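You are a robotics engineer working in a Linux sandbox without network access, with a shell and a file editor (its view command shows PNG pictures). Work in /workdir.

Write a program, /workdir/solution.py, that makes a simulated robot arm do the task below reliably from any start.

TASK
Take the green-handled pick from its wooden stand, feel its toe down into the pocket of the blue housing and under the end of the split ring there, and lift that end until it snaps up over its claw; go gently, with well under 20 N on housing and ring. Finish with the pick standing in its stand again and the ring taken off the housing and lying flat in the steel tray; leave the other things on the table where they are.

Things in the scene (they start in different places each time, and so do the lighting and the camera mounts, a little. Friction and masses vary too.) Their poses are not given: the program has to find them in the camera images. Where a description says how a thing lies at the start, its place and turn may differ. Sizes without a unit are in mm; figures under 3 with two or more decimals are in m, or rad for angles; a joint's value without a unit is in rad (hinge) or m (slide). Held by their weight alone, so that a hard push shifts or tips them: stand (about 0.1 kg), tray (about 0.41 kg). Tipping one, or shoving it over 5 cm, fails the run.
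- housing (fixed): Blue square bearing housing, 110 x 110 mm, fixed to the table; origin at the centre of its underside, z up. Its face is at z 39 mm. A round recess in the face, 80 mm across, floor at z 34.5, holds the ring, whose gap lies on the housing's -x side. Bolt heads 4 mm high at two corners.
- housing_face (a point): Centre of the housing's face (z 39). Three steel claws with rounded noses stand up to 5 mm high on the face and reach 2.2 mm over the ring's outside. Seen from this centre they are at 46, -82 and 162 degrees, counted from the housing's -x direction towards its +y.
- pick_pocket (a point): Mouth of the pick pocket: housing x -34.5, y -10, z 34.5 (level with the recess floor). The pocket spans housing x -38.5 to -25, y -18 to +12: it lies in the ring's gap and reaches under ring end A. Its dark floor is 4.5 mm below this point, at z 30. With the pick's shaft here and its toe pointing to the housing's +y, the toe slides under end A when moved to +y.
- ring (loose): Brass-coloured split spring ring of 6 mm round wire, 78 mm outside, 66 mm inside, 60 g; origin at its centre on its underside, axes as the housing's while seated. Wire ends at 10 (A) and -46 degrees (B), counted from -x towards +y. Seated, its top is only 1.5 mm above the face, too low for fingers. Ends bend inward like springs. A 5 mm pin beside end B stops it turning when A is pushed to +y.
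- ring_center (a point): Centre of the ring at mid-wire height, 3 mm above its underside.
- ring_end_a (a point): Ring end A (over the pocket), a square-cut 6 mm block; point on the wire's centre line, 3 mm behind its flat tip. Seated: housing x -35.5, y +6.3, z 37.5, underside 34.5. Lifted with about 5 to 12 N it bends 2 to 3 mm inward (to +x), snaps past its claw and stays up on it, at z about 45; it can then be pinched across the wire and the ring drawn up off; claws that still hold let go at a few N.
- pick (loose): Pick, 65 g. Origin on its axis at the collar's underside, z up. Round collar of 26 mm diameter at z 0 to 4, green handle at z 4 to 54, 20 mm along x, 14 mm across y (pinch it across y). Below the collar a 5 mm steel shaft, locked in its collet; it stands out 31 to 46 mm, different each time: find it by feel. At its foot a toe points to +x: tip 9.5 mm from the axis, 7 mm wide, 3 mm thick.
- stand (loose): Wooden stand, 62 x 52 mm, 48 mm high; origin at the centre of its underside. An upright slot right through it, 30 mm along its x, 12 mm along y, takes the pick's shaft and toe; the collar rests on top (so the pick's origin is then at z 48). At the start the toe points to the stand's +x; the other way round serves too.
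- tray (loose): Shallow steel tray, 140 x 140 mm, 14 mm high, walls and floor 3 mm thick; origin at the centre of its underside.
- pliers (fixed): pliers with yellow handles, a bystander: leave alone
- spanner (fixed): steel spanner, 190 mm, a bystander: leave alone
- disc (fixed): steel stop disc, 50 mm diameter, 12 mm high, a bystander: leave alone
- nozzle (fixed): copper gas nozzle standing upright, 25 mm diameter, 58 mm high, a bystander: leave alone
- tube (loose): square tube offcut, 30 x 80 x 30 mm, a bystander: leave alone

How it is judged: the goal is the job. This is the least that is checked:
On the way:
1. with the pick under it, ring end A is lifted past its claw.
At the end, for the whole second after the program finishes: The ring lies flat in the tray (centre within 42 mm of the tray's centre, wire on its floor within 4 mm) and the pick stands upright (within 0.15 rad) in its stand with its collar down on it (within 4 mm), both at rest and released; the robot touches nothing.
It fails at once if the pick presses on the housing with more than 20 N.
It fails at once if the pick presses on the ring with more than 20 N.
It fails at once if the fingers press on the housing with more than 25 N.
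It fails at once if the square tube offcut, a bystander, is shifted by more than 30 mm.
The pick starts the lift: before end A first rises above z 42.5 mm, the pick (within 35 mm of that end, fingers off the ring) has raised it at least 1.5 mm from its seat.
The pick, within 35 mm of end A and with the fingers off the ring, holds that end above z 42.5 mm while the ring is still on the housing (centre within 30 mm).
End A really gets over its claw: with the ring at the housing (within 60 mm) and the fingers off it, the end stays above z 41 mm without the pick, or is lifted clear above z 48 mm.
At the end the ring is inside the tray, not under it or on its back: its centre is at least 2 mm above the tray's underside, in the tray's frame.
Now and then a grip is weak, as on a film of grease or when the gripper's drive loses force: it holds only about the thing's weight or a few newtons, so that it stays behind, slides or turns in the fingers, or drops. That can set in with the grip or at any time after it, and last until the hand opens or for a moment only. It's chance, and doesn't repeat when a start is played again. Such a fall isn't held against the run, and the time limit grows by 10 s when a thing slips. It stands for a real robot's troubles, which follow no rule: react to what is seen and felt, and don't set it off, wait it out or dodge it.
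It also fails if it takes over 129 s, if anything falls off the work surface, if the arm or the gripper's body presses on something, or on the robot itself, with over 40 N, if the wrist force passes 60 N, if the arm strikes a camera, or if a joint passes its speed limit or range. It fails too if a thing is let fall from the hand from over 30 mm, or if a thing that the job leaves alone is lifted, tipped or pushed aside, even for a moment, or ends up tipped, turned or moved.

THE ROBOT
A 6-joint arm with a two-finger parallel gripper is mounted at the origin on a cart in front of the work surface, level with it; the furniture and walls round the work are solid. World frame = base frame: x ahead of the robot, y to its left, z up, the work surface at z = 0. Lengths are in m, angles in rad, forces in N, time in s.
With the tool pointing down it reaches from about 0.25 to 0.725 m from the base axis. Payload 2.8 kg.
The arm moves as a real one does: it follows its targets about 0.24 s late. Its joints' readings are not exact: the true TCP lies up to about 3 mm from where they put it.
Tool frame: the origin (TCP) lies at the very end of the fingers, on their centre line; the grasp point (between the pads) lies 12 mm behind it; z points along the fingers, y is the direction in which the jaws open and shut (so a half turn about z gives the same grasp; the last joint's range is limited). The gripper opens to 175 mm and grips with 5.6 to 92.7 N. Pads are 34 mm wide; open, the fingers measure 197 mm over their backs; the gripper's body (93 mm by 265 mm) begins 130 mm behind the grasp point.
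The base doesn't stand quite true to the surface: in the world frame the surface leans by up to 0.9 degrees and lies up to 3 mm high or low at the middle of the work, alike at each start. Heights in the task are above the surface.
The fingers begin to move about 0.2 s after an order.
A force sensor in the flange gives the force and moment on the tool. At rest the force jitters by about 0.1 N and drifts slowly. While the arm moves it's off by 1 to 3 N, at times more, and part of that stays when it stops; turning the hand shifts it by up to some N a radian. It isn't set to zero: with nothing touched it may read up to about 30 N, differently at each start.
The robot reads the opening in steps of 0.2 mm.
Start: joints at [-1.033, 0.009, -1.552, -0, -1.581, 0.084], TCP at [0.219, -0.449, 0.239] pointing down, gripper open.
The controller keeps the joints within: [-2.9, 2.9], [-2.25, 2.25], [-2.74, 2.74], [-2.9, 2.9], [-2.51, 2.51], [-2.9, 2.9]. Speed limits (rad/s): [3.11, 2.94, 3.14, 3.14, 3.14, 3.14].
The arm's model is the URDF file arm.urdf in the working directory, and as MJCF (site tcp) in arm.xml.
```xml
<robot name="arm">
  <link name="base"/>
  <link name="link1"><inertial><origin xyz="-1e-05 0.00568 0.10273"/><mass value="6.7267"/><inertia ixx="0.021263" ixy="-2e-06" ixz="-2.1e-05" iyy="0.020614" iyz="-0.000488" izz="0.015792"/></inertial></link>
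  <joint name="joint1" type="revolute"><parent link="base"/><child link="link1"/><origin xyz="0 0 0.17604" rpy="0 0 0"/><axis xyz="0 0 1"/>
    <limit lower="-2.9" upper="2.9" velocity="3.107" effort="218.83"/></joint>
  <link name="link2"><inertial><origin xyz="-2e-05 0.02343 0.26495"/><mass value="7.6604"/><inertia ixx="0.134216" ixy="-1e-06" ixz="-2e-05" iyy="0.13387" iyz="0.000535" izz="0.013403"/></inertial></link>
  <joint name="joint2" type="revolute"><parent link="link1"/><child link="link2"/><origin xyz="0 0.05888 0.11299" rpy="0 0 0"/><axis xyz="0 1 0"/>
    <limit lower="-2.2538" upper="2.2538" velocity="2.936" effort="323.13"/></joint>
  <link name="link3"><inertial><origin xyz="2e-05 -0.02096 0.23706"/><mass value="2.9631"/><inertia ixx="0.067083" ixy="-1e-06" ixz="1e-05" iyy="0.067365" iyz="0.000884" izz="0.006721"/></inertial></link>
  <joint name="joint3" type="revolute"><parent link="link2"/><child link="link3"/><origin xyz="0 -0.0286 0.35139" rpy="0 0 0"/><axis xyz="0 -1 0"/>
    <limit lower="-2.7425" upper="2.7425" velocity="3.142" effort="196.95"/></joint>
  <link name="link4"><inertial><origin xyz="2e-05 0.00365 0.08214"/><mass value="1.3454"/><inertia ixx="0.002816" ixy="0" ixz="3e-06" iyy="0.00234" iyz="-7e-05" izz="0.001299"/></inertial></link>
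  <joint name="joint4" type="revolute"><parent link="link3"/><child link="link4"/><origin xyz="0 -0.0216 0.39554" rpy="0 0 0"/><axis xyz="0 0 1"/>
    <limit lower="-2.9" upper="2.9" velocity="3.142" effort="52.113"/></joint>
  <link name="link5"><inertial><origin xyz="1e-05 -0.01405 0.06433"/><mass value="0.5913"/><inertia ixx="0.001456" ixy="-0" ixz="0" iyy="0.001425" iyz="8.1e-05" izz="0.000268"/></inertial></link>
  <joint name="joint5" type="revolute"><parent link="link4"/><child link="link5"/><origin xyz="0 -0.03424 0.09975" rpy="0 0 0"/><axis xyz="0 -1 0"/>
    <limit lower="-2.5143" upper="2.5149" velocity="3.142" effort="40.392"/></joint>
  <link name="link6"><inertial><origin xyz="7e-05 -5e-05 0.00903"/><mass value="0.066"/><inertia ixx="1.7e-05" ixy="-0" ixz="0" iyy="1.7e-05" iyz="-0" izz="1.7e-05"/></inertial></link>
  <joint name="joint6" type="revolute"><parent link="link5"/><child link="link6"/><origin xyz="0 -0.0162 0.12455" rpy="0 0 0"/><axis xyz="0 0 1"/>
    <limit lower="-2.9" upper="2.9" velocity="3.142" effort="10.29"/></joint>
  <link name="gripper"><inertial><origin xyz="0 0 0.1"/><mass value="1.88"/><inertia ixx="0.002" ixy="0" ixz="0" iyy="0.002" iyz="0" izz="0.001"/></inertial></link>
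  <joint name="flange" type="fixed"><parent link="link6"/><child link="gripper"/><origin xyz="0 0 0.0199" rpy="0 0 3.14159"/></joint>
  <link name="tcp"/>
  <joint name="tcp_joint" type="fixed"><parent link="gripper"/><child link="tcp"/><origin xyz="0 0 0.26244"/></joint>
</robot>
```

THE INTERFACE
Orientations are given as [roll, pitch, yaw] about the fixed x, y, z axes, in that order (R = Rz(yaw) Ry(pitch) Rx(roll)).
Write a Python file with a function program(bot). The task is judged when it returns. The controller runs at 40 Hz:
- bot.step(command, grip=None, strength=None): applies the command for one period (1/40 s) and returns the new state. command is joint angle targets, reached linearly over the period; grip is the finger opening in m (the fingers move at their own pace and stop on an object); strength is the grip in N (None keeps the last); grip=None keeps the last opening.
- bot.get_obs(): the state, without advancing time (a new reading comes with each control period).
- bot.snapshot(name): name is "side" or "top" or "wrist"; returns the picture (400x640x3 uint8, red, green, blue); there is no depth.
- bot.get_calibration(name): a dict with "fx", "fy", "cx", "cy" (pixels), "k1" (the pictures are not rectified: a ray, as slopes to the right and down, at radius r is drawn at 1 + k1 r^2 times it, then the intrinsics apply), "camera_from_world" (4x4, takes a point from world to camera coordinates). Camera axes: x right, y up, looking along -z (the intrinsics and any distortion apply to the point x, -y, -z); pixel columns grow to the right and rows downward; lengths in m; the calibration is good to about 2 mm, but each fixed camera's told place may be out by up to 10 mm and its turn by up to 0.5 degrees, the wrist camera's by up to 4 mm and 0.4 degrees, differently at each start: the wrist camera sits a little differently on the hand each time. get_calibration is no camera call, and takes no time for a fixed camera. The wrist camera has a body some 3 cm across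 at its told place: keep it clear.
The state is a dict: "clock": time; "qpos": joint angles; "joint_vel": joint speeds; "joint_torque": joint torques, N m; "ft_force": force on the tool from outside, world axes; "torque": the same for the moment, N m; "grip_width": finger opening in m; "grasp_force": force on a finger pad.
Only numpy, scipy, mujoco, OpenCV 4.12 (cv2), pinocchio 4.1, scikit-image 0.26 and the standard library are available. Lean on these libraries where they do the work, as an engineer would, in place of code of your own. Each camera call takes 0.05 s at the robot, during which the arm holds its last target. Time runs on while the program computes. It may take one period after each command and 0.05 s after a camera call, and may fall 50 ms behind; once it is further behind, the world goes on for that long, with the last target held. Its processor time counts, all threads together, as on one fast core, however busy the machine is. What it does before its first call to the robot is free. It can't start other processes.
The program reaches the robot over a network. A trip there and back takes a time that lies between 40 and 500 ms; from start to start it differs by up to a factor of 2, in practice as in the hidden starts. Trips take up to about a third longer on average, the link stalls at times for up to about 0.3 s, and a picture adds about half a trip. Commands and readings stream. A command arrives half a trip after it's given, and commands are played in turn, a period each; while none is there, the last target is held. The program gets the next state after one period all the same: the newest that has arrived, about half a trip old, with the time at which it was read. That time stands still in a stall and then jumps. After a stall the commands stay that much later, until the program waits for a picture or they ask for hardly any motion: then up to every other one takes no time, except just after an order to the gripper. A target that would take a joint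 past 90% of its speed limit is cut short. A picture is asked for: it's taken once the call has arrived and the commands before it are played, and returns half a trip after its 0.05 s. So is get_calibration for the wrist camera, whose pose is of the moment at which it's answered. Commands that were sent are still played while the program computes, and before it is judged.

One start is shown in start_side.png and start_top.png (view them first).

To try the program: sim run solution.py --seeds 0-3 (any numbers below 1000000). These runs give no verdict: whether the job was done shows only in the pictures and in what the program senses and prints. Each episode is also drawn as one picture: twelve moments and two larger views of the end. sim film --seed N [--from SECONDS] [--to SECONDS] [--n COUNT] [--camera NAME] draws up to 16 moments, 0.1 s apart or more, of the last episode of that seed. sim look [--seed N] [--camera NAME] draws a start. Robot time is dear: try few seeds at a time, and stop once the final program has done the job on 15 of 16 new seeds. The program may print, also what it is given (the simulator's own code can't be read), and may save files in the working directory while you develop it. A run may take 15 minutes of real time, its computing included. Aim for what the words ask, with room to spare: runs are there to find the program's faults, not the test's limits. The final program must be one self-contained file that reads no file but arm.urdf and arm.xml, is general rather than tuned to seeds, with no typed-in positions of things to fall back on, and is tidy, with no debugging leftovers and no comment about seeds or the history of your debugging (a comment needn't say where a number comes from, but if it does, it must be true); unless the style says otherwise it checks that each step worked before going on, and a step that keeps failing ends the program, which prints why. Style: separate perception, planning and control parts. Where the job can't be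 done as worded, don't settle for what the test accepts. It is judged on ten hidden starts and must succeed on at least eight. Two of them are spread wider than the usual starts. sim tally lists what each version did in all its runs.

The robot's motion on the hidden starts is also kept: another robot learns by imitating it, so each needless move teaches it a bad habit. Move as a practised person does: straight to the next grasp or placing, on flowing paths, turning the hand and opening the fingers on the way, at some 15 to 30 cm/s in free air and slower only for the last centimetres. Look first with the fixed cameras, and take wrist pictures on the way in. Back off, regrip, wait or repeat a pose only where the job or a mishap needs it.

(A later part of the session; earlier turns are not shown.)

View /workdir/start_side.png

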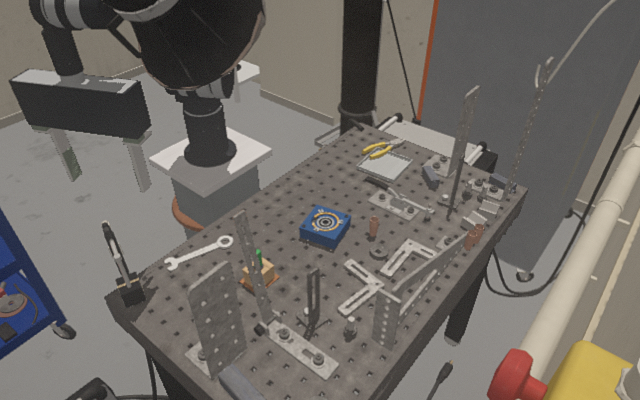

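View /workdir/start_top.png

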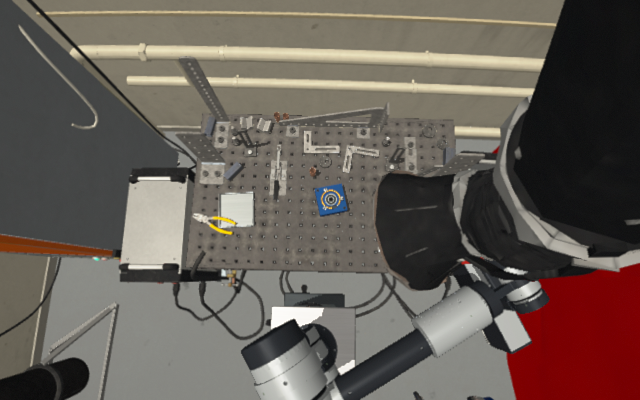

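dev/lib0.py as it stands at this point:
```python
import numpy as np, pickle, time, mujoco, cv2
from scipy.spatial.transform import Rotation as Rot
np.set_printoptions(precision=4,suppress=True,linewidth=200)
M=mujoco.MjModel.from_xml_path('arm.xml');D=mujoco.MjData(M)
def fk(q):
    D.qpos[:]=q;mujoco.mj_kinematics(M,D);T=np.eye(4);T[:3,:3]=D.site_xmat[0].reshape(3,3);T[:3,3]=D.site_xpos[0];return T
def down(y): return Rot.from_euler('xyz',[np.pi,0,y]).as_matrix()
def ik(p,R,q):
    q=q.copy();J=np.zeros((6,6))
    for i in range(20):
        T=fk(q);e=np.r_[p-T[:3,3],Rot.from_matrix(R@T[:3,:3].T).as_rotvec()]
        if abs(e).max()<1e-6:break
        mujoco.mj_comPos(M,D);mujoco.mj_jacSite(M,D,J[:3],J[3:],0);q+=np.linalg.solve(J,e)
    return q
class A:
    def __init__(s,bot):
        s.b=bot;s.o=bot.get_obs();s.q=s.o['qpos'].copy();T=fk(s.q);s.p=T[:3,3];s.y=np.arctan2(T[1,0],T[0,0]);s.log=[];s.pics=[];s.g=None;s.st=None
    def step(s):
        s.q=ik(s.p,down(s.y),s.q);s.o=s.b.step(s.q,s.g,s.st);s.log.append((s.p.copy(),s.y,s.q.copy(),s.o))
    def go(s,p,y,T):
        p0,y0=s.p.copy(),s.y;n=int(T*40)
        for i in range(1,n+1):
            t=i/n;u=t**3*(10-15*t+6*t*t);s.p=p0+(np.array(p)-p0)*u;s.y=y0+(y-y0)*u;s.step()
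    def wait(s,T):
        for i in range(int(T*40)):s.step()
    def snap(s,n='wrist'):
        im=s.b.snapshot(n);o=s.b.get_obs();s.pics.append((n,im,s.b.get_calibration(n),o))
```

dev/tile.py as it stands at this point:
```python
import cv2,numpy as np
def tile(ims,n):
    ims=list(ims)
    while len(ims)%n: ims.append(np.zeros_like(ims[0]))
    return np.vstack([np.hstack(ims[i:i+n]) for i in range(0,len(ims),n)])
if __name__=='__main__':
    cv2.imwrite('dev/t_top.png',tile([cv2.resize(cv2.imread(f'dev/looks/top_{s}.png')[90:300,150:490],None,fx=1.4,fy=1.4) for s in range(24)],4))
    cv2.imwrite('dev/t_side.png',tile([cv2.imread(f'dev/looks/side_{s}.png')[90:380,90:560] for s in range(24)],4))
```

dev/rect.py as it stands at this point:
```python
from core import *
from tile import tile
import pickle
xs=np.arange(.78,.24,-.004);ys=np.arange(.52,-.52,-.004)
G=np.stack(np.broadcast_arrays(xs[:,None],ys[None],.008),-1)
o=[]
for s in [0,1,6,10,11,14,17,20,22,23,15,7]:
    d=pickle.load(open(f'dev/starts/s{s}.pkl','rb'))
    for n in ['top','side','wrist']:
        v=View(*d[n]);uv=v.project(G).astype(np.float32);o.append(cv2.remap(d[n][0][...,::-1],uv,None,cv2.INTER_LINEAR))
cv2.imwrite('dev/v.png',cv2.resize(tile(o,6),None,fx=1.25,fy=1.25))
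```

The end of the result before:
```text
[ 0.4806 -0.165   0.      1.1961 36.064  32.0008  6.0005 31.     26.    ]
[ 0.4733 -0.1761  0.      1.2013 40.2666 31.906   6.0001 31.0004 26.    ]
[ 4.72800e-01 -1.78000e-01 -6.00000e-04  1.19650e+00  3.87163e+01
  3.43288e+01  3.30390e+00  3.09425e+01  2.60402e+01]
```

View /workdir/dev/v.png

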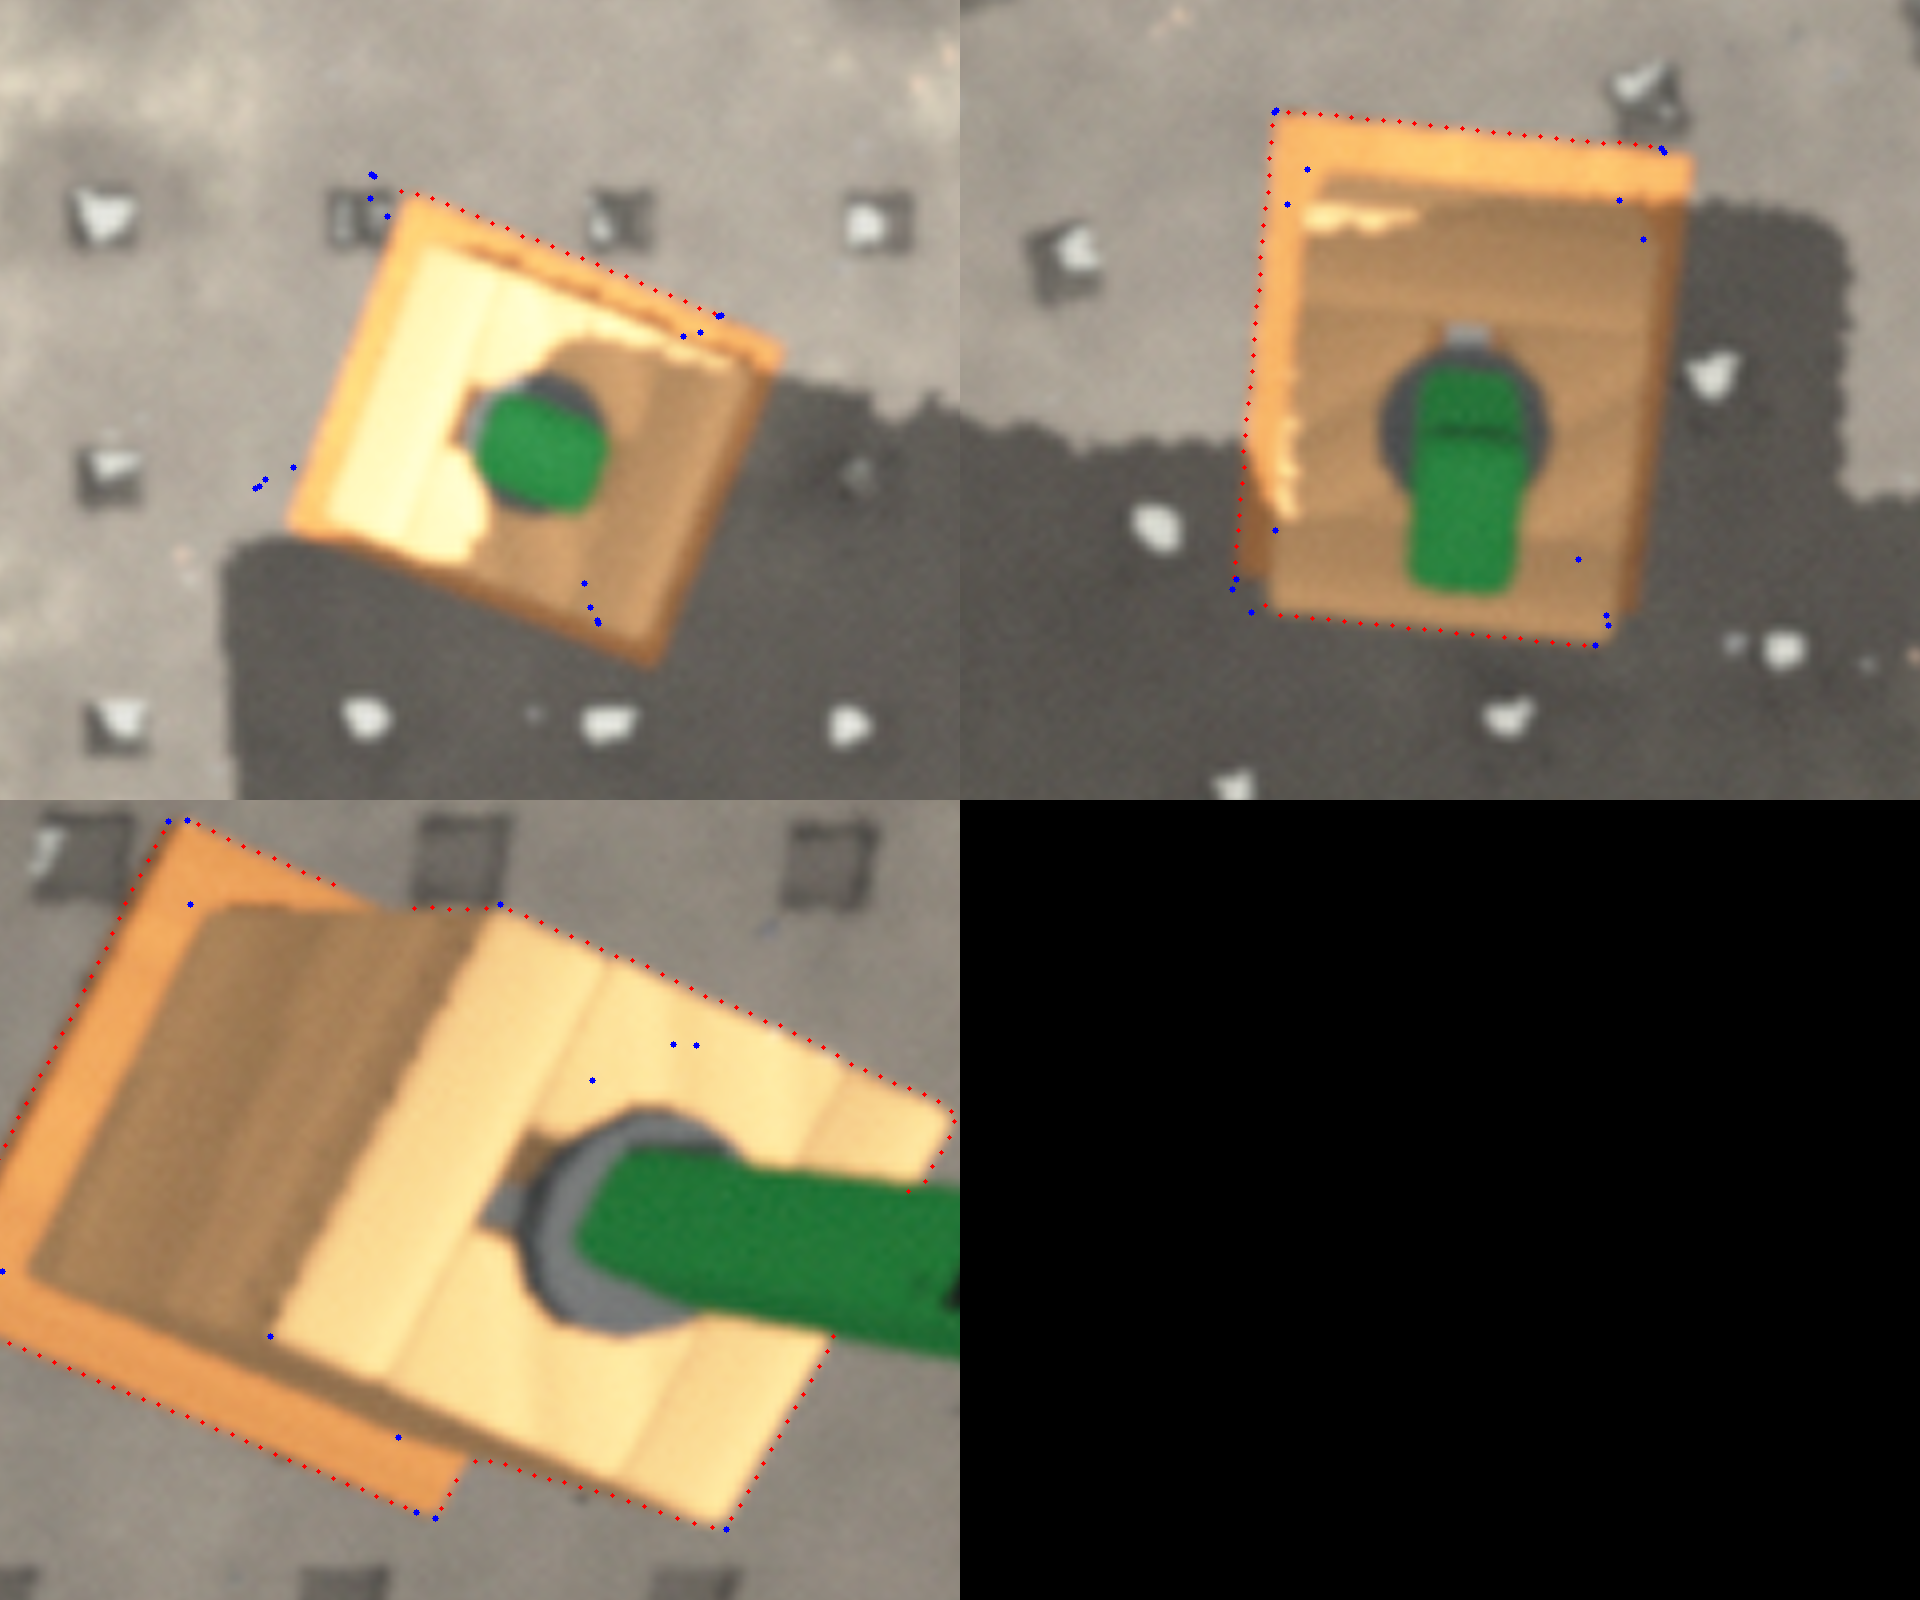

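```bash
cd /workdir; cat > dev/a_head.py <<'E'
"""Lift a split ring off its housing with a pick, and lay the ring in the tray.

The parts, in order: shapes, perception, planning, control, and the job itself.
Lengths are in metres; shapes are typed in millimetres.
"""
import itertools

import cv2
import mujoco
import numpy as np
from scipy.ndimage import gaussian_filter1d, map_coordinates
from scipy.optimize import least_squares
from scipy.spatial.transform import Rotation

MM = 1e-3
DT = 1 / 40
UP = np.array([0.0, 0.0, 1.0])


class Failed(Exception):
    """A step did not work and cannot be put right."""


# ------------------------------------------------------------------- shapes

def pose(xyz=(0, 0, 0), yaw=0.0, rotvec=None):
    T = np.eye(4)
    T[:3, :3] = Rotation.from_rotvec(yaw * UP if rotvec is None else rotvec).as_matrix()
    T[:3, 3] = xyz
    return T


def apply(T, points):
    return np.asarray(points) @ T[:3, :3].T + T[:3, 3]


def yaw_of(T):
    return np.arctan2(T[1, 0], T[0, 0])


def nearest_turn(angle, reference, period=2 * np.pi):
    """The angle, changed by whole periods to lie nearest the reference."""
    return angle + period * np.round((reference - angle) / period)


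def box(x, y, z):
    return np.array(list(itertools.product(x, y, z)), float) * MM


def arc(degrees, radius=36.0, z=0.0):
    """Points of a circle; angles count from -x towards +y, as on the housing."""
    a = np.radians(degrees)
    return np.stack(np.broadcast_arrays(-radius * np.cos(a), radius * np.sin(a), z), -1) * MM


def mirrored(x, y, z):
    return [box(x, y, z), box(x, np.negative(y), z)]


def pad_shapes(opening):
    """The green linings of the fingers, in the tool frame."""
    half = opening / MM / 2
    return mirrored((-15.4, 15.4), (half, half + 3), (-5.9, -84))


def finger_shapes(opening):
    half = opening / MM / 2
    return mirrored((-18, 18), (half, half + 14), (-4, -130))


HOUSING = [box((-55, 55), (-55, 55), (0, 39))]
STAND = [box((-39, 39), (-34, 34), (0, 4)), box((-31, 31), (-26, 26), (0, 48))]
HANDLE = [np.vstack([box((-10, 10), (-5, 5), (4, 54)), box((-8, 8), (-7, 7), (4, 54))])]
TRAY = [box((-70, 70), (-70, 70), (14,))]
STAND_TOP = 48 * MM
FACE = 39 * MM
POCKET_FLOOR = 30 * MM
SEATED_WIRE = 37.5 * MM
TRAY_FLOOR = 3 * MM
WIRE = 6 * MM
SHAFT_MIN, SHAFT_MAX = 31 * MM, 46 * MM
WIRE_ARC = np.arange(10.0, 312.0, 3.0)
GAP_ARC = np.arange(-38.0, 0.0, 3.0)


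E
cat > dev/b_perc.py <<'E'
# --------------------------------------------------------------- perception

BENCH_X, BENCH_Y = (0.28, 0.74), (-0.50, 0.50)  # the part of the bench within reach
BODY_ROW = 264  # from this row down a wrist picture shows the gripper's body


class View:
    """A picture, with the camera model and colour channels needed to read it."""

    def __init__(self, image, calibration, camera=None, hidden=(), rows=None):
        self.rgb = image.astype(np.float32)
        self.camera = np.linalg.inv(calibration["camera_from_world"]) if camera is None else camera
        self.from_world = np.linalg.inv(self.camera)
        self.focal = np.array([calibration["fx"], calibration["fy"]])
        self.centre = np.array([calibration["cx"], calibration["cy"]])
        self.k1 = calibration["k1"]
        self.hidden = list(hidden)
        self.clear = np.zeros(image.shape[:2], np.float32)
        self.clear[3:(rows or len(image) - 3), 3:-3] = 1
        for shape in self.hidden:
            cv2.fillConvexPoly(self.clear, cv2.convexHull(self.project(shape).round().astype(np.int32)), 0)
        r, g, b = cv2.split(self.rgb)
        self.grey = (r + g + b) / 3
        level = self.grey + 10
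        self.blue = (b - r) / level
        self.wood = -self.blue
        self.brass = (np.minimum(r, g) - b) / level
        self.green = (g - np.maximum(r, b)) / level
        self.lining = (g - (r + b) / 2) / level

    def project(self, points):
        p = apply(self.from_world, points)
        slope = p[..., :2] * (1, -1) / np.maximum(-p[..., 2:], 1e-3)
        r2 = np.minimum((slope ** 2).sum(-1, keepdims=True), 4)
        return self.centre + self.focal * slope * (1 + self.k1 * r2)

    def at(self, channel, pixels):
        return map_coordinates(channel, [pixels[..., 1], pixels[..., 0]], order=1, mode="constant")

    def sees(self, pixels):
        return self.at(self.clear, pixels) > 0.99

    def plan(self, channel, grid):
        """The channel as seen at a grid of world points; 0 where the view is blocked."""
        pixels = self.project(grid).astype(np.float32)
        return cv2.remap(channel * self.clear, pixels, None, cv2.INTER_LINEAR)


def plane_grid(xs, ys, z, step):
    x, y = np.meshgrid(np.arange(*xs, step), np.arange(*ys, step), indexing="ij")
    return np.dstack([x, y, np.full_like(x, z)])


def grid_round(point, radius, step):
    x, y, z = point
    return plane_grid((x - radius, x + radius), (y - radius, y + radius), z, step)


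def largest_blob(mask, grid, close=1):
    """The world points of the mask's largest patch."""
    mask = cv2.morphologyEx(mask.astype(np.uint8), cv2.MORPH_CLOSE, np.ones((close, close), np.uint8))
    count, labels, stats, _ = cv2.connectedComponentsWithStats(mask)
    if count < 2:
        return np.empty((0, 3))
    return grid[labels == 1 + stats[1:, cv2.CC_STAT_AREA].argmax()]


def bounding_square(points):
    centre, _, degrees = cv2.minAreaRect((points[:, :2] / MM).astype(np.float32))
    return np.array(centre) * MM, np.radians(degrees)


def outline(view, shapes, hidden):
    """Samples on the visible outline of convex shapes: weights over the corners, and outward normals."""
    corners = [view.project(s).astype(np.float32) for s in [*shapes, *hidden]]
    hulls = [cv2.convexHull(c, returnPoints=False)[:, 0] for c in corners]
    polygons = [c[h] for c, h in zip(corners, hulls)]
    first = np.cumsum([0] + [len(s) for s in shapes])
    weights, normals = [], []
    for k in range(len(shapes)):
        others = polygons[:k] + polygons[k + 1:]
        for i, j in zip(hulls[k], np.roll(hulls[k], -1)):
            start, side = corners[k][i], corners[k][j] - corners[k][i]
            length = float(np.hypot(*side))
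            if length < 4:
                continue
            normal = np.array([side[1], -side[0]]) / length
            normal *= np.sign(normal @ (start - corners[k].mean(0)))
            for t in np.linspace(1.5 / length, 1 - 1.5 / length, int(length / 2)):
                pixel = (start + t * side).tolist()
                if all(cv2.pointPolygonTest(p, pixel, True) < -2 for p in others):
                    row = np.zeros(first[-1])
                    row[first[k] + i], row[first[k] + j] = 1 - t, t
                    weights.append(row)
                    normals.append(normal)
    return np.reshape(weights, (-1, first[-1])), np.reshape(normals, (-1, 2))


def find_edges(view, channel, pixels, normals, reach):
    """Where along each normal the channel falls most steeply, and how steeply."""
    steps = np.arange(-reach - 2, reach + 2.1, 0.25)
    profile = view.at(channel, pixels[:, None] + steps[None, :, None] * normals[:, None])
    fall = -4 * gaussian_filter1d(profile, 3, axis=1, order=1)
    best, rows = fall[:, 8:-8].argmax(1) + 8, np.arange(len(pixels))
    before, peak, after = (fall[rows, best + d] for d in (-1, 0, 1))
    shift = 0.125 * (before - after) / np.minimum(before - 2 * peak + after, -1e-9)
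    offset = np.clip(steps[best] + shift, -reach, reach)
    return pixels + offset[:, None] * normals, peak * (peak >= np.maximum(before, after))


def fit_outline(view, channel, shapes, place, spread, contrast, reaches=(6, 3, 2), hidden=()):
    """Fit the parameters of place(x) -> pose, so that the shapes' outline lies on the channel's edges.

    The parameters start at zero, with the given spread. Returns the pose and the
    share of the visible outline that lies on an edge.
    """
    spread, corners = np.asarray(spread), np.vstack(shapes)
    x, support = np.zeros(len(spread)), 0.0
    for reach in reaches:
        weights, normals = outline(view, [apply(place(x), s) for s in shapes], hidden)
        points = weights @ corners
        pixels = view.project(apply(place(x), points))
        seen = view.sees(pixels + 2 * normals) & view.sees(pixels - 2 * normals)
        edges, strength = find_edges(view, channel, pixels, normals, reach)
        use = seen & (strength > contrast)
        if use.sum() < 8:
            return place(x), 0.0

        def residuals(x):
            miss = ((view.project(apply(place(x), points[use])) - edges[use]) * normals[use]).sum(1)
            return np.r_[miss / 0.5, x / spread]

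        fit = least_squares(residuals, x, x_scale=spread, loss="soft_l1" if reach > 2 else "cauchy", max_nfev=15)
        x, support = fit.x, (np.abs(fit.fun[:use.sum()]) < 2).sum() / seen.sum()
    return place(x), support


def upright(guess):
    """Placement of a thing that stands on the bench: x, y, z and turn, from a guess."""
    return lambda x: guess @ pose(x[:3], x[3])


def calibrate_mount(image, calibration, told, opening):
    """The wrist camera's true pose on the hand, from where it sees the finger linings."""
    view = View(image, calibration, told, rows=BODY_ROW)
    back = np.linalg.inv(told)
    shift, support = fit_outline(view, view.lining, pad_shapes(opening),
                                 lambda x: told @ pose(x[:3], rotvec=x[3:]) @ back,
                                 [2 * MM] * 3 + [0.003] * 3, 0.012, reaches=(7, 4, 2))
    if support < 0.5:
        raise Failed("the wrist camera does not see the fingers")
    return np.linalg.inv(shift) @ told


def face_the_gap(view, housing):
    """Of the square housing's four turns, the one that has the ring's gap at -x."""
    def brass_in_gap(T):
        gap = view.project(apply(T, arc(GAP_ARC, z=SEATED_WIRE / MM)))
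        return view.at(view.brass, gap).mean()
    return min((housing @ pose(yaw=k * np.pi / 2) for k in range(4)), key=brass_in_gap)


def spot_housing(views):
    """Rough pose of the housing, from the first view that shows it whole."""
    grid = plane_grid(BENCH_X, BENCH_Y, FACE, 3 * MM)
    for view in views:
        patch = largest_blob(view.plan(view.blue, grid) > 0.45, grid, close=5)
        if len(patch) > 400:
            centre, yaw = bounding_square(patch)
            housing, support = fit_outline(view, view.blue, HOUSING, upright(pose([*centre, 0], yaw)),
                                           [0.02, 0.02, 0.001, 0.3], 0.05, reaches=(5, 3, 2))
            if support > 0.6:
                return face_the_gap(view, housing)
    raise Failed("the housing is not to be seen")


def locate_housing(view, guess, hidden=()):
    housing, support = fit_outline(view, view.blue, HOUSING, upright(guess), [0.01, 0.01, 0.005, 0.1], 0.06,
                                   reaches=(16, 6, 2, 2), hidden=hidden)
    if support < 0.6:
        raise Failed("the wrist camera does not find the housing")
    return housing


def spot_pick(views):
    """Rough place of the pick on the bench, from the first view that shows its handle, or None."""
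    grid = plane_grid(BENCH_X, BENCH_Y, STAND_TOP + 30 * MM, 3 * MM)
    for view in views:
        patch = largest_blob(view.plan(view.green, grid) > 0.3, grid)
        if len(patch) > 20:
            return patch.mean(0) * (1, 1, 0)
    return None


def locate_stand(view, near, hidden=()):
    """Pose of the stand that is near the given place, up to a half turn."""
    grid = grid_round(near + 25 * MM * UP, 0.075, 1.5 * MM)
    bench = np.median(view.plan(view.wood, grid)[view.plan(view.clear, grid) > 0.99])
    wood = (view.plan(view.wood, grid) > bench + 0.15) & (view.plan(view.brass - view.wood / 1.4, grid) < 0.1)
    patch = largest_blob(wood | (view.plan(view.green, grid) > 0.3), grid, close=3)
    if len(patch) < 500:
        raise Failed("the wrist camera does not find the stand")
    _, yaw = bounding_square(patch)
    fits = [fit_outline(view, view.wood, STAND, upright(pose(near, yaw + turn)), [0.01, 0.01, 0.004, 0.3], 0.03,
                        reaches=(10, 5, 2, 2), hidden=hidden) for turn in (0, np.pi / 2)]
    stand, support = max(fits, key=lambda fit: fit[1])
    if support < 0.5:
        raise Failed("the wrist camera does not find the stand")
    return stand


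def locate_standing_pick(view, rough):
    """Poses of the stand and of the pick in it."""
    grid = grid_round(rough + (STAND_TOP + 29 * MM) * UP, 0.07, 1 * MM)
    patch = largest_blob(view.plan(view.green, grid) > 0.3, grid)
    if len(patch) < 100:
        raise Failed("the wrist camera does not find the pick")
    middle = patch.mean(0)
    stand = locate_stand(view, middle * (1, 1, 0), [middle + box((-13, 13), (-13, 13), (-27, 27))])
    seat = stand @ pose(STAND_TOP * UP)
    pick, support = fit_outline(view, view.green, HANDLE, upright(seat), [0.005, 0.003, 0.0005, 0.03], 0.06)
    if support < 0.6:
        raise Failed("the pick does not stand upright in its stand")
    return stand, pick


def spot_tray(views):
    """Rough pose of the tray: the square of its size that is brightest against its surroundings."""
    step = 4 * MM
    grid = plane_grid((BENCH_X[0] - 0.04, BENCH_X[1] + 0.04), BENCH_Y, 8 * MM, step)
    evidence = 0
    for view in views:
        grey = view.plan(view.rgb.min(2), grid)
        open_bench = (view.plan(view.clear, grid) > 0.99) & (view.plan(np.abs(view.blue), grid) < 0.4)
        if open_bench.any():
            level = np.log((grey + 1) / np.percentile(grey[open_bench], 60))
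            solid = cv2.morphologyEx(level.astype(np.float32), cv2.MORPH_OPEN, np.ones((5, 5), np.uint8))
            evidence = evidence + np.clip(solid + 0.1, -0.15, 0.4) * open_bench
    x, y = np.mgrid[-27:28, -27:28] * step
    best = (-np.inf, None)
    for yaw in np.radians(np.arange(0, 90, 6)):
        c, s = np.cos(yaw), np.sin(yaw)
        size = np.maximum(np.abs(c * x + s * y), np.abs(c * y - s * x))
        inside, around = size < 66 * MM, (size > 74 * MM) & (size < 90 * MM)
        kernel = inside / inside.sum() - around / around.sum()
        score = cv2.filter2D(np.float32(evidence), -1, kernel, borderType=cv2.BORDER_CONSTANT)
        score[:20], score[-20:] = -1, -1
        cell = np.unravel_index(score.argmax(), score.shape)
        best = max(best, (score[cell], pose(grid[cell] * (1, 1, 0), yaw)), key=lambda b: b[0])
    if best[0] < 0.1:
        raise Failed("the tray is not to be seen")
    return best[1]


E
cat > dev/t_coarse.py <<'E'
exec(open('dev/a_head.py').read()+open('dev/b_perc.py').read().replace("    if best[0] < 0.1","    print(round(float(best[0]),2),end=' ')\n    if best[0] < 0.1"))
import pickle,time,sys,glob
from lib0 import fk
from tile import tile
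o=[]
for s in range(24):
    d=pickle.load(open(f'dev/starts/s{s}.pkl','rb'));t=time.process_time()
    T=fk(d['obs']['qpos']);told=np.linalg.inv(T)@np.linalg.inv(d['wrist'][1]['camera_from_world'])
    m=calibrate_mount(*d['wrist'],told,.175)
    top,side=View(*d['top']),View(*d['side']);w=View(*d['wrist'],T@m,[apply(T,f) for f in finger_shapes(.175)],BODY_ROW)
    H=spot_housing([top,side]);ps=[spot_pick([v]) for v in (top,w,side)];p=spot_pick([top,w,side]);Tr=spot_tray([top,side,w])
    print(s,(1000*(m-told)[:3,3]).round(1),H[:2,3].round(3),round(np.degrees(yaw_of(H))),[None if q is None else q[:2].round(3) for q in ps],Tr[:2,3].round(3),round(time.process_time()-t,2))
    im=d['side'][0][...,::-1].copy()
    for P in (apply(Tr,TRAY[0]),apply(H,arc(GAP_ARC,z=39)),[p]):
        for q in side.project(P): cv2.circle(im,tuple(q.round().astype(int)),2,(0,0,255),-1)
    o.append(im[100:330,140:480])
cv2.imwrite('dev/v.png',tile(o,5))
E
python dev/t_coarse.py
```

View /workdir/dev/v.png

```text
0.52 0 [ 0.5 -1.7 -0.9] [0.489 0.067] -23 [array([ 0.481, -0.175]), None, array([ 0.472, -0.17 ])] [0.396 0.32 ] 0.32
0.93 1 [ 0.   2.2 -1. ] [0.455 0.13 ] 20 [array([0.432, 0.318]), None, array([0.445, 0.305])] [ 0.58  -0.184] 0.29
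0.71 2 [ 1.4 -0.5 -2.2] [ 0.489 -0.013] -19 [None, array([ 0.471, -0.24 ]), array([ 0.476, -0.228])] [0.42 0.18] 0.22
0.6 3 [-1.4 -0.4 -0.1] [0.548 0.014] -23 [None, array([ 0.505, -0.226]), array([ 0.509, -0.23 ])] [0.528 0.256] 0.3
0.8 4 [-2.7 -0.1 -4.4] [ 0.528 -0.034] -20 [array([0.503, 0.217]), None, array([0.502, 0.216])] [ 0.552 -0.232] 0.29
0.83 5 [-4.2 -0.5 -2.7] [0.491 0.012] 9 [array([0.425, 0.248]), None, array([0.413, 0.256])] [ 0.48  -0.168] 0.26
0.62 6 [-1.2 -1.5  1.5] [ 0.514 -0.049] 18 [None, array([ 0.494, -0.341]), array([ 0.495, -0.331])] [0.412 0.144] 0.26
0.53 7 [-1.   1.1 -0.8] [ 0.505 -0.044] -12 [array([0.492, 0.167]), None, array([0.482, 0.172])] [ 0.428 -0.204] 0.27
0.64 8 [-0.3  1.2 -0.6] [ 0.513 -0.01 ] 13 [None, array([ 0.476, -0.312]), array([ 0.471, -0.322])] [0.484 0.264] 0.27
0.63 9 [-1.  -1.9 -0.1] [ 0.529 -0.093] 12 [None, array([ 0.433, -0.311]), array([ 0.425, -0.314])] [0.476 0.316] 0.29
0.83 10 [ 0.7  3.  -3.9] [ 0.553 -0.008] -16 [array([0.49 , 0.285]), None, array([0.478, 0.306])] [ 0.576 -0.216] 0.2
0.84 11 [ 1.3 -0.8 -3.2] [0.487 0.045] -22 [array([0.522, 0.298]), None, array([0.529, 0.306])] [ 0.58  -0.244] 0.2
0.9 12 [-2.6 -0.2  1.2] [0.441 0.173] 18 [array([0.42, 0.38]), None, array([0.403, 0.376])] [ 0.548 -0.18 ] 0.25
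0.53 13 [-0.6 -1.2  0.1] [0.621 0.041] -3 [array([ 0.609, -0.197]), array([ 0.6  , -0.206]), array([ 0.589, -0.194])] [0.42  0.312] 0.25
0.76 14 [ 0.4 -1.2 -1. ] [0.496 0.116] 1 [array([0.499, 0.37 ]), None, array([0.502, 0.344])] [ 0.48 -0.16] 0.25
0.43 15 [-2.8  4.   0.9] [ 0.513 -0.078] -21 [array([0.471, 0.156]), None, array([0.468, 0.155])] [ 0.444 -0.308] 0.26
0.84 16 [0.6 0.3 0.4] [0.507 0.058] -23 [array([0.487, 0.294]), None, array([0.498, 0.29 ])] [ 0.556 -0.148] 0.25
0.49 17 [-3.7 -0.5  1. ] [ 0.46  -0.062] -6 [array([0.431, 0.208]), None, array([0.435, 0.193])] [ 0.516 -0.348] 0.28
0.67 18 [ 1.1 -1.1  0.8] [0.614 0.006] -16 [None, array([ 0.612, -0.293]), array([ 0.607, -0.281])] [0.436 0.236] 0.27
0.87 19 [ 0.2  2.1 -1.4] [ 0.539 -0.026] -20 [array([0.502, 0.194]), None, array([0.501, 0.177])] [ 0.588 -0.22 ] 0.26
0.55 20 [-2.2 -0.4 -0.7] [0.457 0.07 ] -12 [array([ 0.487, -0.208]), None, array([ 0.498, -0.21 ])] [0.464 0.224] 0.28
0.56 21 [-2.5  1.3  0.1] [0.469 0.12 ] -2 [array([ 0.463, -0.156]), None, array([ 0.45 , -0.166])] [0.504 0.304] 0.27
0.48 22 [ 0.2 -0.2 -2.7] [ 0.501 -0.136] 7 [array([0.449, 0.146]), None, array([0.436, 0.162])] [ 0.548 -0.364] 0.27
0.69 23 [-0.7 -0.3  1.1] [ 0.533 -0.042] -12 [None, array([ 0.482, -0.295]), array([ 0.47 , -0.304])] [0.468 0.176] 0.28
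```

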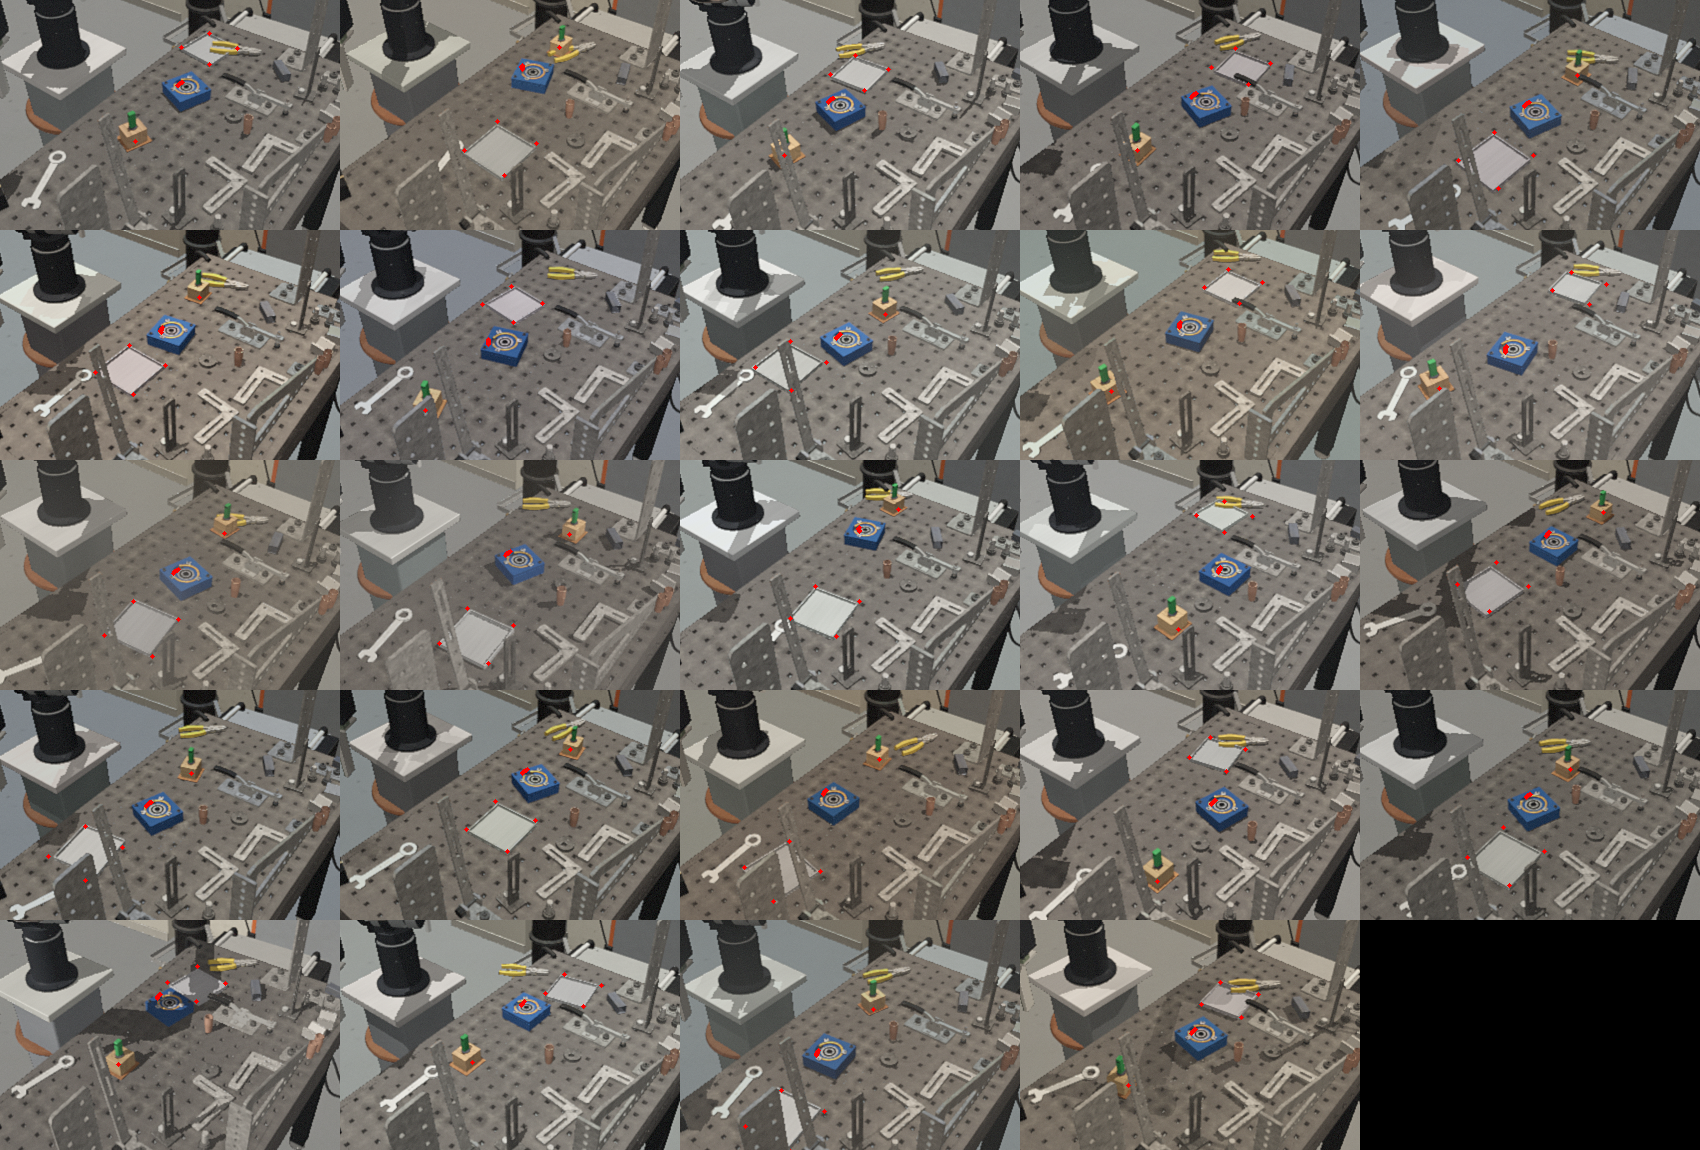

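```bash
cd /workdir; cat > dev/d_ctrl.py <<'E'
# ------------------------------------------------------------------ control

def hand_pose(position, yaw):
    """The tool pointing straight down, its x axis at the given heading."""
    return pose(position, yaw) @ np.diag([1.0, -1.0, -1.0, 1.0])


class Kinematics:
    def __init__(self):
        self.model = mujoco.MjModel.from_xml_path("arm.xml")
        self.data = mujoco.MjData(self.model)
        self.site = self.model.site("tcp").id

    def forward(self, q):
        self.data.qpos[:] = q
        mujoco.mj_kinematics(self.model, self.data)
        T = np.eye(4)
        T[:3, :3] = self.data.site_xmat[self.site].reshape(3, 3)
        T[:3, 3] = self.data.site_xpos[self.site]
        return T

    def inverse(self, target, q):
        q, jacobian = q.copy(), np.zeros((6, 6))
        for _ in range(20):
            T = self.forward(q)
            error = np.r_[target[:3, 3] - T[:3, 3], Rotation.from_matrix(target[:3, :3] @ T[:3, :3].T).as_rotvec()]
            if np.abs(error).max() < 1e-6 and np.abs(q).max() < 2.88:
                return q
            mujoco.mj_comPos(self.model, self.data)
            mujoco.mj_jacSite(self.model, self.data, jacobian[:3], jacobian[3:], self.site)
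            q += np.linalg.solve(jacobian, error)
        raise Failed("a place is out of the arm's reach")


class Arm:
    """Streams hand motions to the robot and reads its senses."""

    def __init__(self, bot):
        self.bot, self.kinematics = bot, Kinematics()
        self.state = bot.get_obs()
        self.q = np.array(self.state["qpos"])
        self.target = np.r_[self.position, yaw_of(self.hand)]
        self.opening = self.strength = None
        self.forces = [self.state["ft_force"]]

    @property
    def hand(self):
        return self.kinematics.forward(self.state["qpos"])

    @property
    def position(self):
        return self.hand[:3, 3]

    def force(self, samples=3):
        return np.mean(self.forces[-samples:], axis=0)

    def step(self, target=None):
        """One control period; says whether it brought a new reading."""
        if target is not None:
            self.target = np.array(target)
            self.q = self.kinematics.inverse(hand_pose(target[:3], target[3]), self.q)
        before, self.state = self.state["clock"], self.bot.step(self.q, self.opening, self.strength)
        fresh = self.state["clock"] > before
        if fresh:
            self.forces.append(self.state["ft_force"])
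        return fresh

    def wait(self, seconds):
        for _ in range(round(seconds / DT)):
            self.step()

    def follow(self, *legs):
        for target in flowing_path(self.target, legs):
            self.step(target)

    def settle(self, speed=0.006):
        """Wait until the arm has caught up with its target."""
        for _ in range(60):
            if np.abs(self.state["qpos"] - self.q).max() < 0.002 and np.abs(self.state["joint_vel"]).max() < speed:
                return
            self.step()

    def picture(self, camera):
        image = self.bot.snapshot(camera)
        self.state = self.bot.get_obs()
        return image


E
cat > dev/c_plan.py <<'E'
# ----------------------------------------------------------------- planning

FAST, NEAR, SLOW = 0.28, 0.08, 0.025  # hand speeds: in free air, close to things, in among them
TURN_RATE = 1.3


def flowing_path(start, legs, blend=0.35):
    """Targets (x, y, z, yaw), one a period, along legs of (position, yaw, speed), with the corners blended."""
    points, times = [np.asarray(start)], [0.0]
    for position, yaw, speed in legs:
        change = np.r_[position, yaw] - points[-1]
        times.append(times[-1] + max(np.linalg.norm(change[:3]) / speed, abs(change[3]) / TURN_RATE, 1e-6))
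        points.append(points[-1] + change)
    window = np.hanning(round(blend / DT) + 3)[1:-1]
    clock = np.arange(1 - len(window), np.ceil(times[-1] / DT) + len(window)) * DT
    return np.column_stack([np.convolve(np.interp(clock, times, axis), window / window.sum(), "valid")
                            for axis in np.transpose(points)])[1:]


E
cat > dev/rec.py <<'E'

import pickle as _pk
class _Rec:
    def __init__(s,b): s.b=b;s.log=[];s.pics=[];s.cal={};s.marks=[]
    def step(s,q,g=None,st=None):
        o=s.b.step(q,g,st);s.log.append((np.array(q),g,st,o));return o
    def get_obs(s): return s.b.get_obs()
    def snapshot(s,n):
        im=s.b.snapshot(n);s.pics.append((n,im,s.b.get_obs()));return im
    def get_calibration(s,n):
        s.cal[n]=s.b.get_calibration(n);return s.cal[n]
_program=program
def mark(*a):
    t=_R.b.get_obs()['clock'];_R.marks.append((t,a));print(f'[{t:.1f}]',*a)
def program(bot):
    global _R
    np.set_printoptions(precision=4,suppress=True,linewidth=200)
    _R=_Rec(bot);k=f"{abs(bot.get_obs()['ft_force'][0]):.4f}";print('KEY',k)
    try: _program(_R)
    except Exception:
        import traceback;print(traceback.format_exc())
    finally: _pk.dump((_R.log,_R.pics,_R.cal,_R.marks),open(f'dev/data/{k}.pkl','wb'))
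E
cat > dev/go.sh <<'E'
#!/bin/bash
# usage: go.sh job.py seeds
cd /workdir; cat dev/a_head.py dev/b_perc.py dev/c_plan.py dev/d_ctrl.py $1 dev/rec.py > dev/run.py
sim run dev/run.py --seeds $2 > dev/o.txt; cat dev/o.txt
python - <<'P'
import re,os
for s,k in re.findall(r'seed (\d+): .*?KEY ([\d.]+)',open('dev/o.txt').read(),re.S):
    if os.path.exists(f'dev/data/{k}.pkl'): os.rename(f'dev/data/{k}.pkl',f'dev/data/r{s}.pkl')
P
E
chmod +x dev/go.sh
cat > dev/x1.py <<'E'
def program(bot):
    a=Arm(bot)
    top,side=[View(a.picture(n),bot.get_calibration(n)) for n in('top','side')]
    im=a.picture('wrist');cal=bot.get_calibration('wrist');told=np.linalg.inv(a.hand)@np.linalg.inv(cal['camera_from_world'])
    mount=calibrate_mount(im,cal,told,a.state['grip_width'])
    def view(im=None):
        if im is None: a.settle();im=a.picture('wrist')
        T=a.hand;return View(im,cal,T@mount,[apply(T,f) for f in finger_shapes(a.state['grip_width'])],BODY_ROW)
    w=view(im);H=spot_housing([top,side]);p=spot_pick([w,top,side]);yaw=yaw_of(H)+np.pi/2
    a.opening=.06
    a.follow((p+UP*.135-.02*np.array([np.cos(yaw),np.sin(yaw),0]),yaw,FAST))
    S,P=locate_standing_pick(view(),p);mark('stand',S[:3,3],yaw_of(S),P[:3,3],yaw_of(P))
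    sy=nearest_turn(yaw_of(S),yaw,np.pi);g=P[:3,3]+.012*UP
    a.opening=.03
    a.follow((g+.055*UP,sy,FAST),(g,sy,NEAR));a.settle();mark('close');a.opening=0;a.strength=40;a.wait(1);mark('closed',a.state['grip_width'],a.state['grasp_force'])
    view()
    def at(x,y,z): return apply(H,np.array([x,y,z])*MM)
    a.follow((g+.03*UP,sy,NEAR),(g+.075*UP,sy,FAST),(at(-33,-10.5,130),yaw,FAST))
    H=locate_housing(view(),H);mark('H',H[:3,3],yaw_of(H));yaw=yaw_of(H)+np.pi/2
    a.follow((at(-33,-10.5,30+58+4),yaw,NEAR))
    H2=locate_housing(view(),H);mark('H2',H2[:3,3],yaw_of(H2))
    def feel(d,dist,v,thr):
        f0=a.force(8);s=a.target.copy()
        for i in range(int(dist/v/DT)):
            a.step(a.target+np.r_[d*v*DT,0])
            if -(a.force()-f0)@d>thr: mark('hit',apply(np.linalg.inv(H),a.position)*1000,apply(np.linalg.inv(H),a.target[:3])*1000,a.force()-f0);return a.position
        mark('nohit')
    a.wait(.3)
    c=feel(-UP,.024,.002,2.5);a.wait(1)
    a.follow((np.r_[a.target[:2],c[2]+.0008],yaw,SLOW));a.wait(1)
    c=feel(H[:3,1],.016,.003,2.5);a.wait(1);view()
    a.follow((c-.001*H[:3,1],yaw,SLOW));a.wait(1)
    mark('lift');feel(UP,.014,.002,14);a.wait(1);view()
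    a.follow((a.target[:3]-.011*H[:3,1],yaw,.01),(a.target[:3]-.011*H[:3,1]+.02*UP,yaw,SLOW));view()
    a.follow((a.target[:3]+.02*UP,yaw,NEAR),(g+.06*UP,sy,FAST));view();mark('insert')
    a.follow((g+.003*UP,sy,SLOW));a.settle();feel(-UP,.006,.003,2);a.opening=.04;a.wait(.7)
    a.follow((g+.06*UP,sy,FAST),(at(-33,-20,110),yaw,FAST));view()
    a.follow((at(-33,-20,60),yaw,FAST));view()
E
dev/go.sh dev/x1.py 0
cat > dev/plot.py <<'E'
import pickle,sys,numpy as np,cv2
from lib0 import fk
def plot(seed,t0,t1,out='dev/v.png'):
    log,pics,cal,marks=pickle.load(open(f'dev/data/r{seed}.pkl','rb'))
    L=[x for x in log if t0<=x[3]['clock']<=t1];t=np.array([x[3]['clock'] for x in L])
    P=np.array([fk(x[3]['qpos'])[:3,3] for x in L])*1e3;C=np.array([fk(x[0])[:3,3] for x in L])*1e3
    F=np.array([x[3]['ft_force'] for x in L]);F-=F[:5].mean(0);G=np.array([[x[3]['grip_width']*1e3,x[3]['grasp_force']] for x in L])
    rows=[('F',F),('x',np.c_[P[:,0],C[:,0]]),('y',np.c_[P[:,1],C[:,1]]),('z',np.c_[P[:,2],C[:,2]]),('grip',G)]
    W,H=1800,260;im=np.full((H*len(rows)+200,W,3),255,np.uint8);y0=0
    for nm,Y in rows:
        h=H+200*(nm=='F');lo,hi=Y.min()-.2,Y.max()+.2;fy=lambda v:(y0+h-10-(v-lo)/(hi-lo)*(h-20));fx=lambda t:60+(t-t0)/(t1-t0)*(W-70)
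        st=[s for s in(.5,1,2,5,10,20,50,100) if (hi-lo)/s<12][0]
        for v in np.arange(np.ceil(lo/st)*st,hi,st): cv2.line(im,(60,int(fy(v))),(W,int(fy(v))),(225,)*3);cv2.putText(im,f'{v:g}',(5,int(fy(v))),0,.45,(0,0,0))
        for s in range(int(t0)+1,int(t1)+1): cv2.line(im,(int(fx(s)),y0),(int(fx(s)),y0+h),(225,)*3);cv2.putText(im,str(s),(int(fx(s)),y0+h),0,.4,(0,0,0))
        for k in range(Y.shape[1]): cv2.polylines(im,[np.c_[fx(t),fy(Y[:,k])].astype(np.int32)],False,[(0,0,255),(0,160,0),(255,0,0)][k],1,cv2.LINE_AA)
        cv2.putText(im,nm,(70,y0+20),0,.7,(0,0,0));y0+=h
    for tm,a in marks:
        if t0<tm<t1: cv2.putText(im,'|'+str(a[0]),(int(fx(tm)),14),0,.45,(0,0,0))
    cv2.imwrite(out,im)
if __name__=='__main__': plot(sys.argv[1],float(sys.argv[2]),float(sys.argv[3]))
E
```

```text
seed 0: ran (31.09 s, 0.27 s of it while the program computed)
  peaks (forces smoothed over 0.04 s; joint_speed as a share of its limit): {'wrist_N': 12.27, 'joint_speed': 0.29}
  printed:
    KEY 4.9153
    [5.5] stand [ 0.476  -0.1732  0.0076] 1.1921002960234794 [ 0.4764 -0.1732  0.0554] 1.174384535350516
    [7.3] close
    [8.3] closed 0.013795 39.977638721466064
    [12.1] H [0.4817 0.0668 0.0051] -0.39435313647064363
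    [14.2] H2 [0.4818 0.0667 0.0052] -0.395506458089482
    [20.4] hit [-32.9431 -10.5338  81.247 ] [-33.  -10.5  80.1] [ 0.164  -0.3346  2.6833]
    [28.2] nohit
    Traceback (most recent call last):
      File "/workdir/dev/run.py", line 503, in program
        try: _program(_R)
             ~~~~~~~~^^^^
      File "/workdir/dev/run.py", line 478, in program
        a.follow((c-.001*H[:3,1],yaw,SLOW));a.wait(1)
                  ~^~~~~~~~~~~~~
    TypeError: unsupported operand type(s) for -: 'NoneType' and 'float'
seed 0 drawn, picture: /workdir/pics/film_28_0.png
1 run
```

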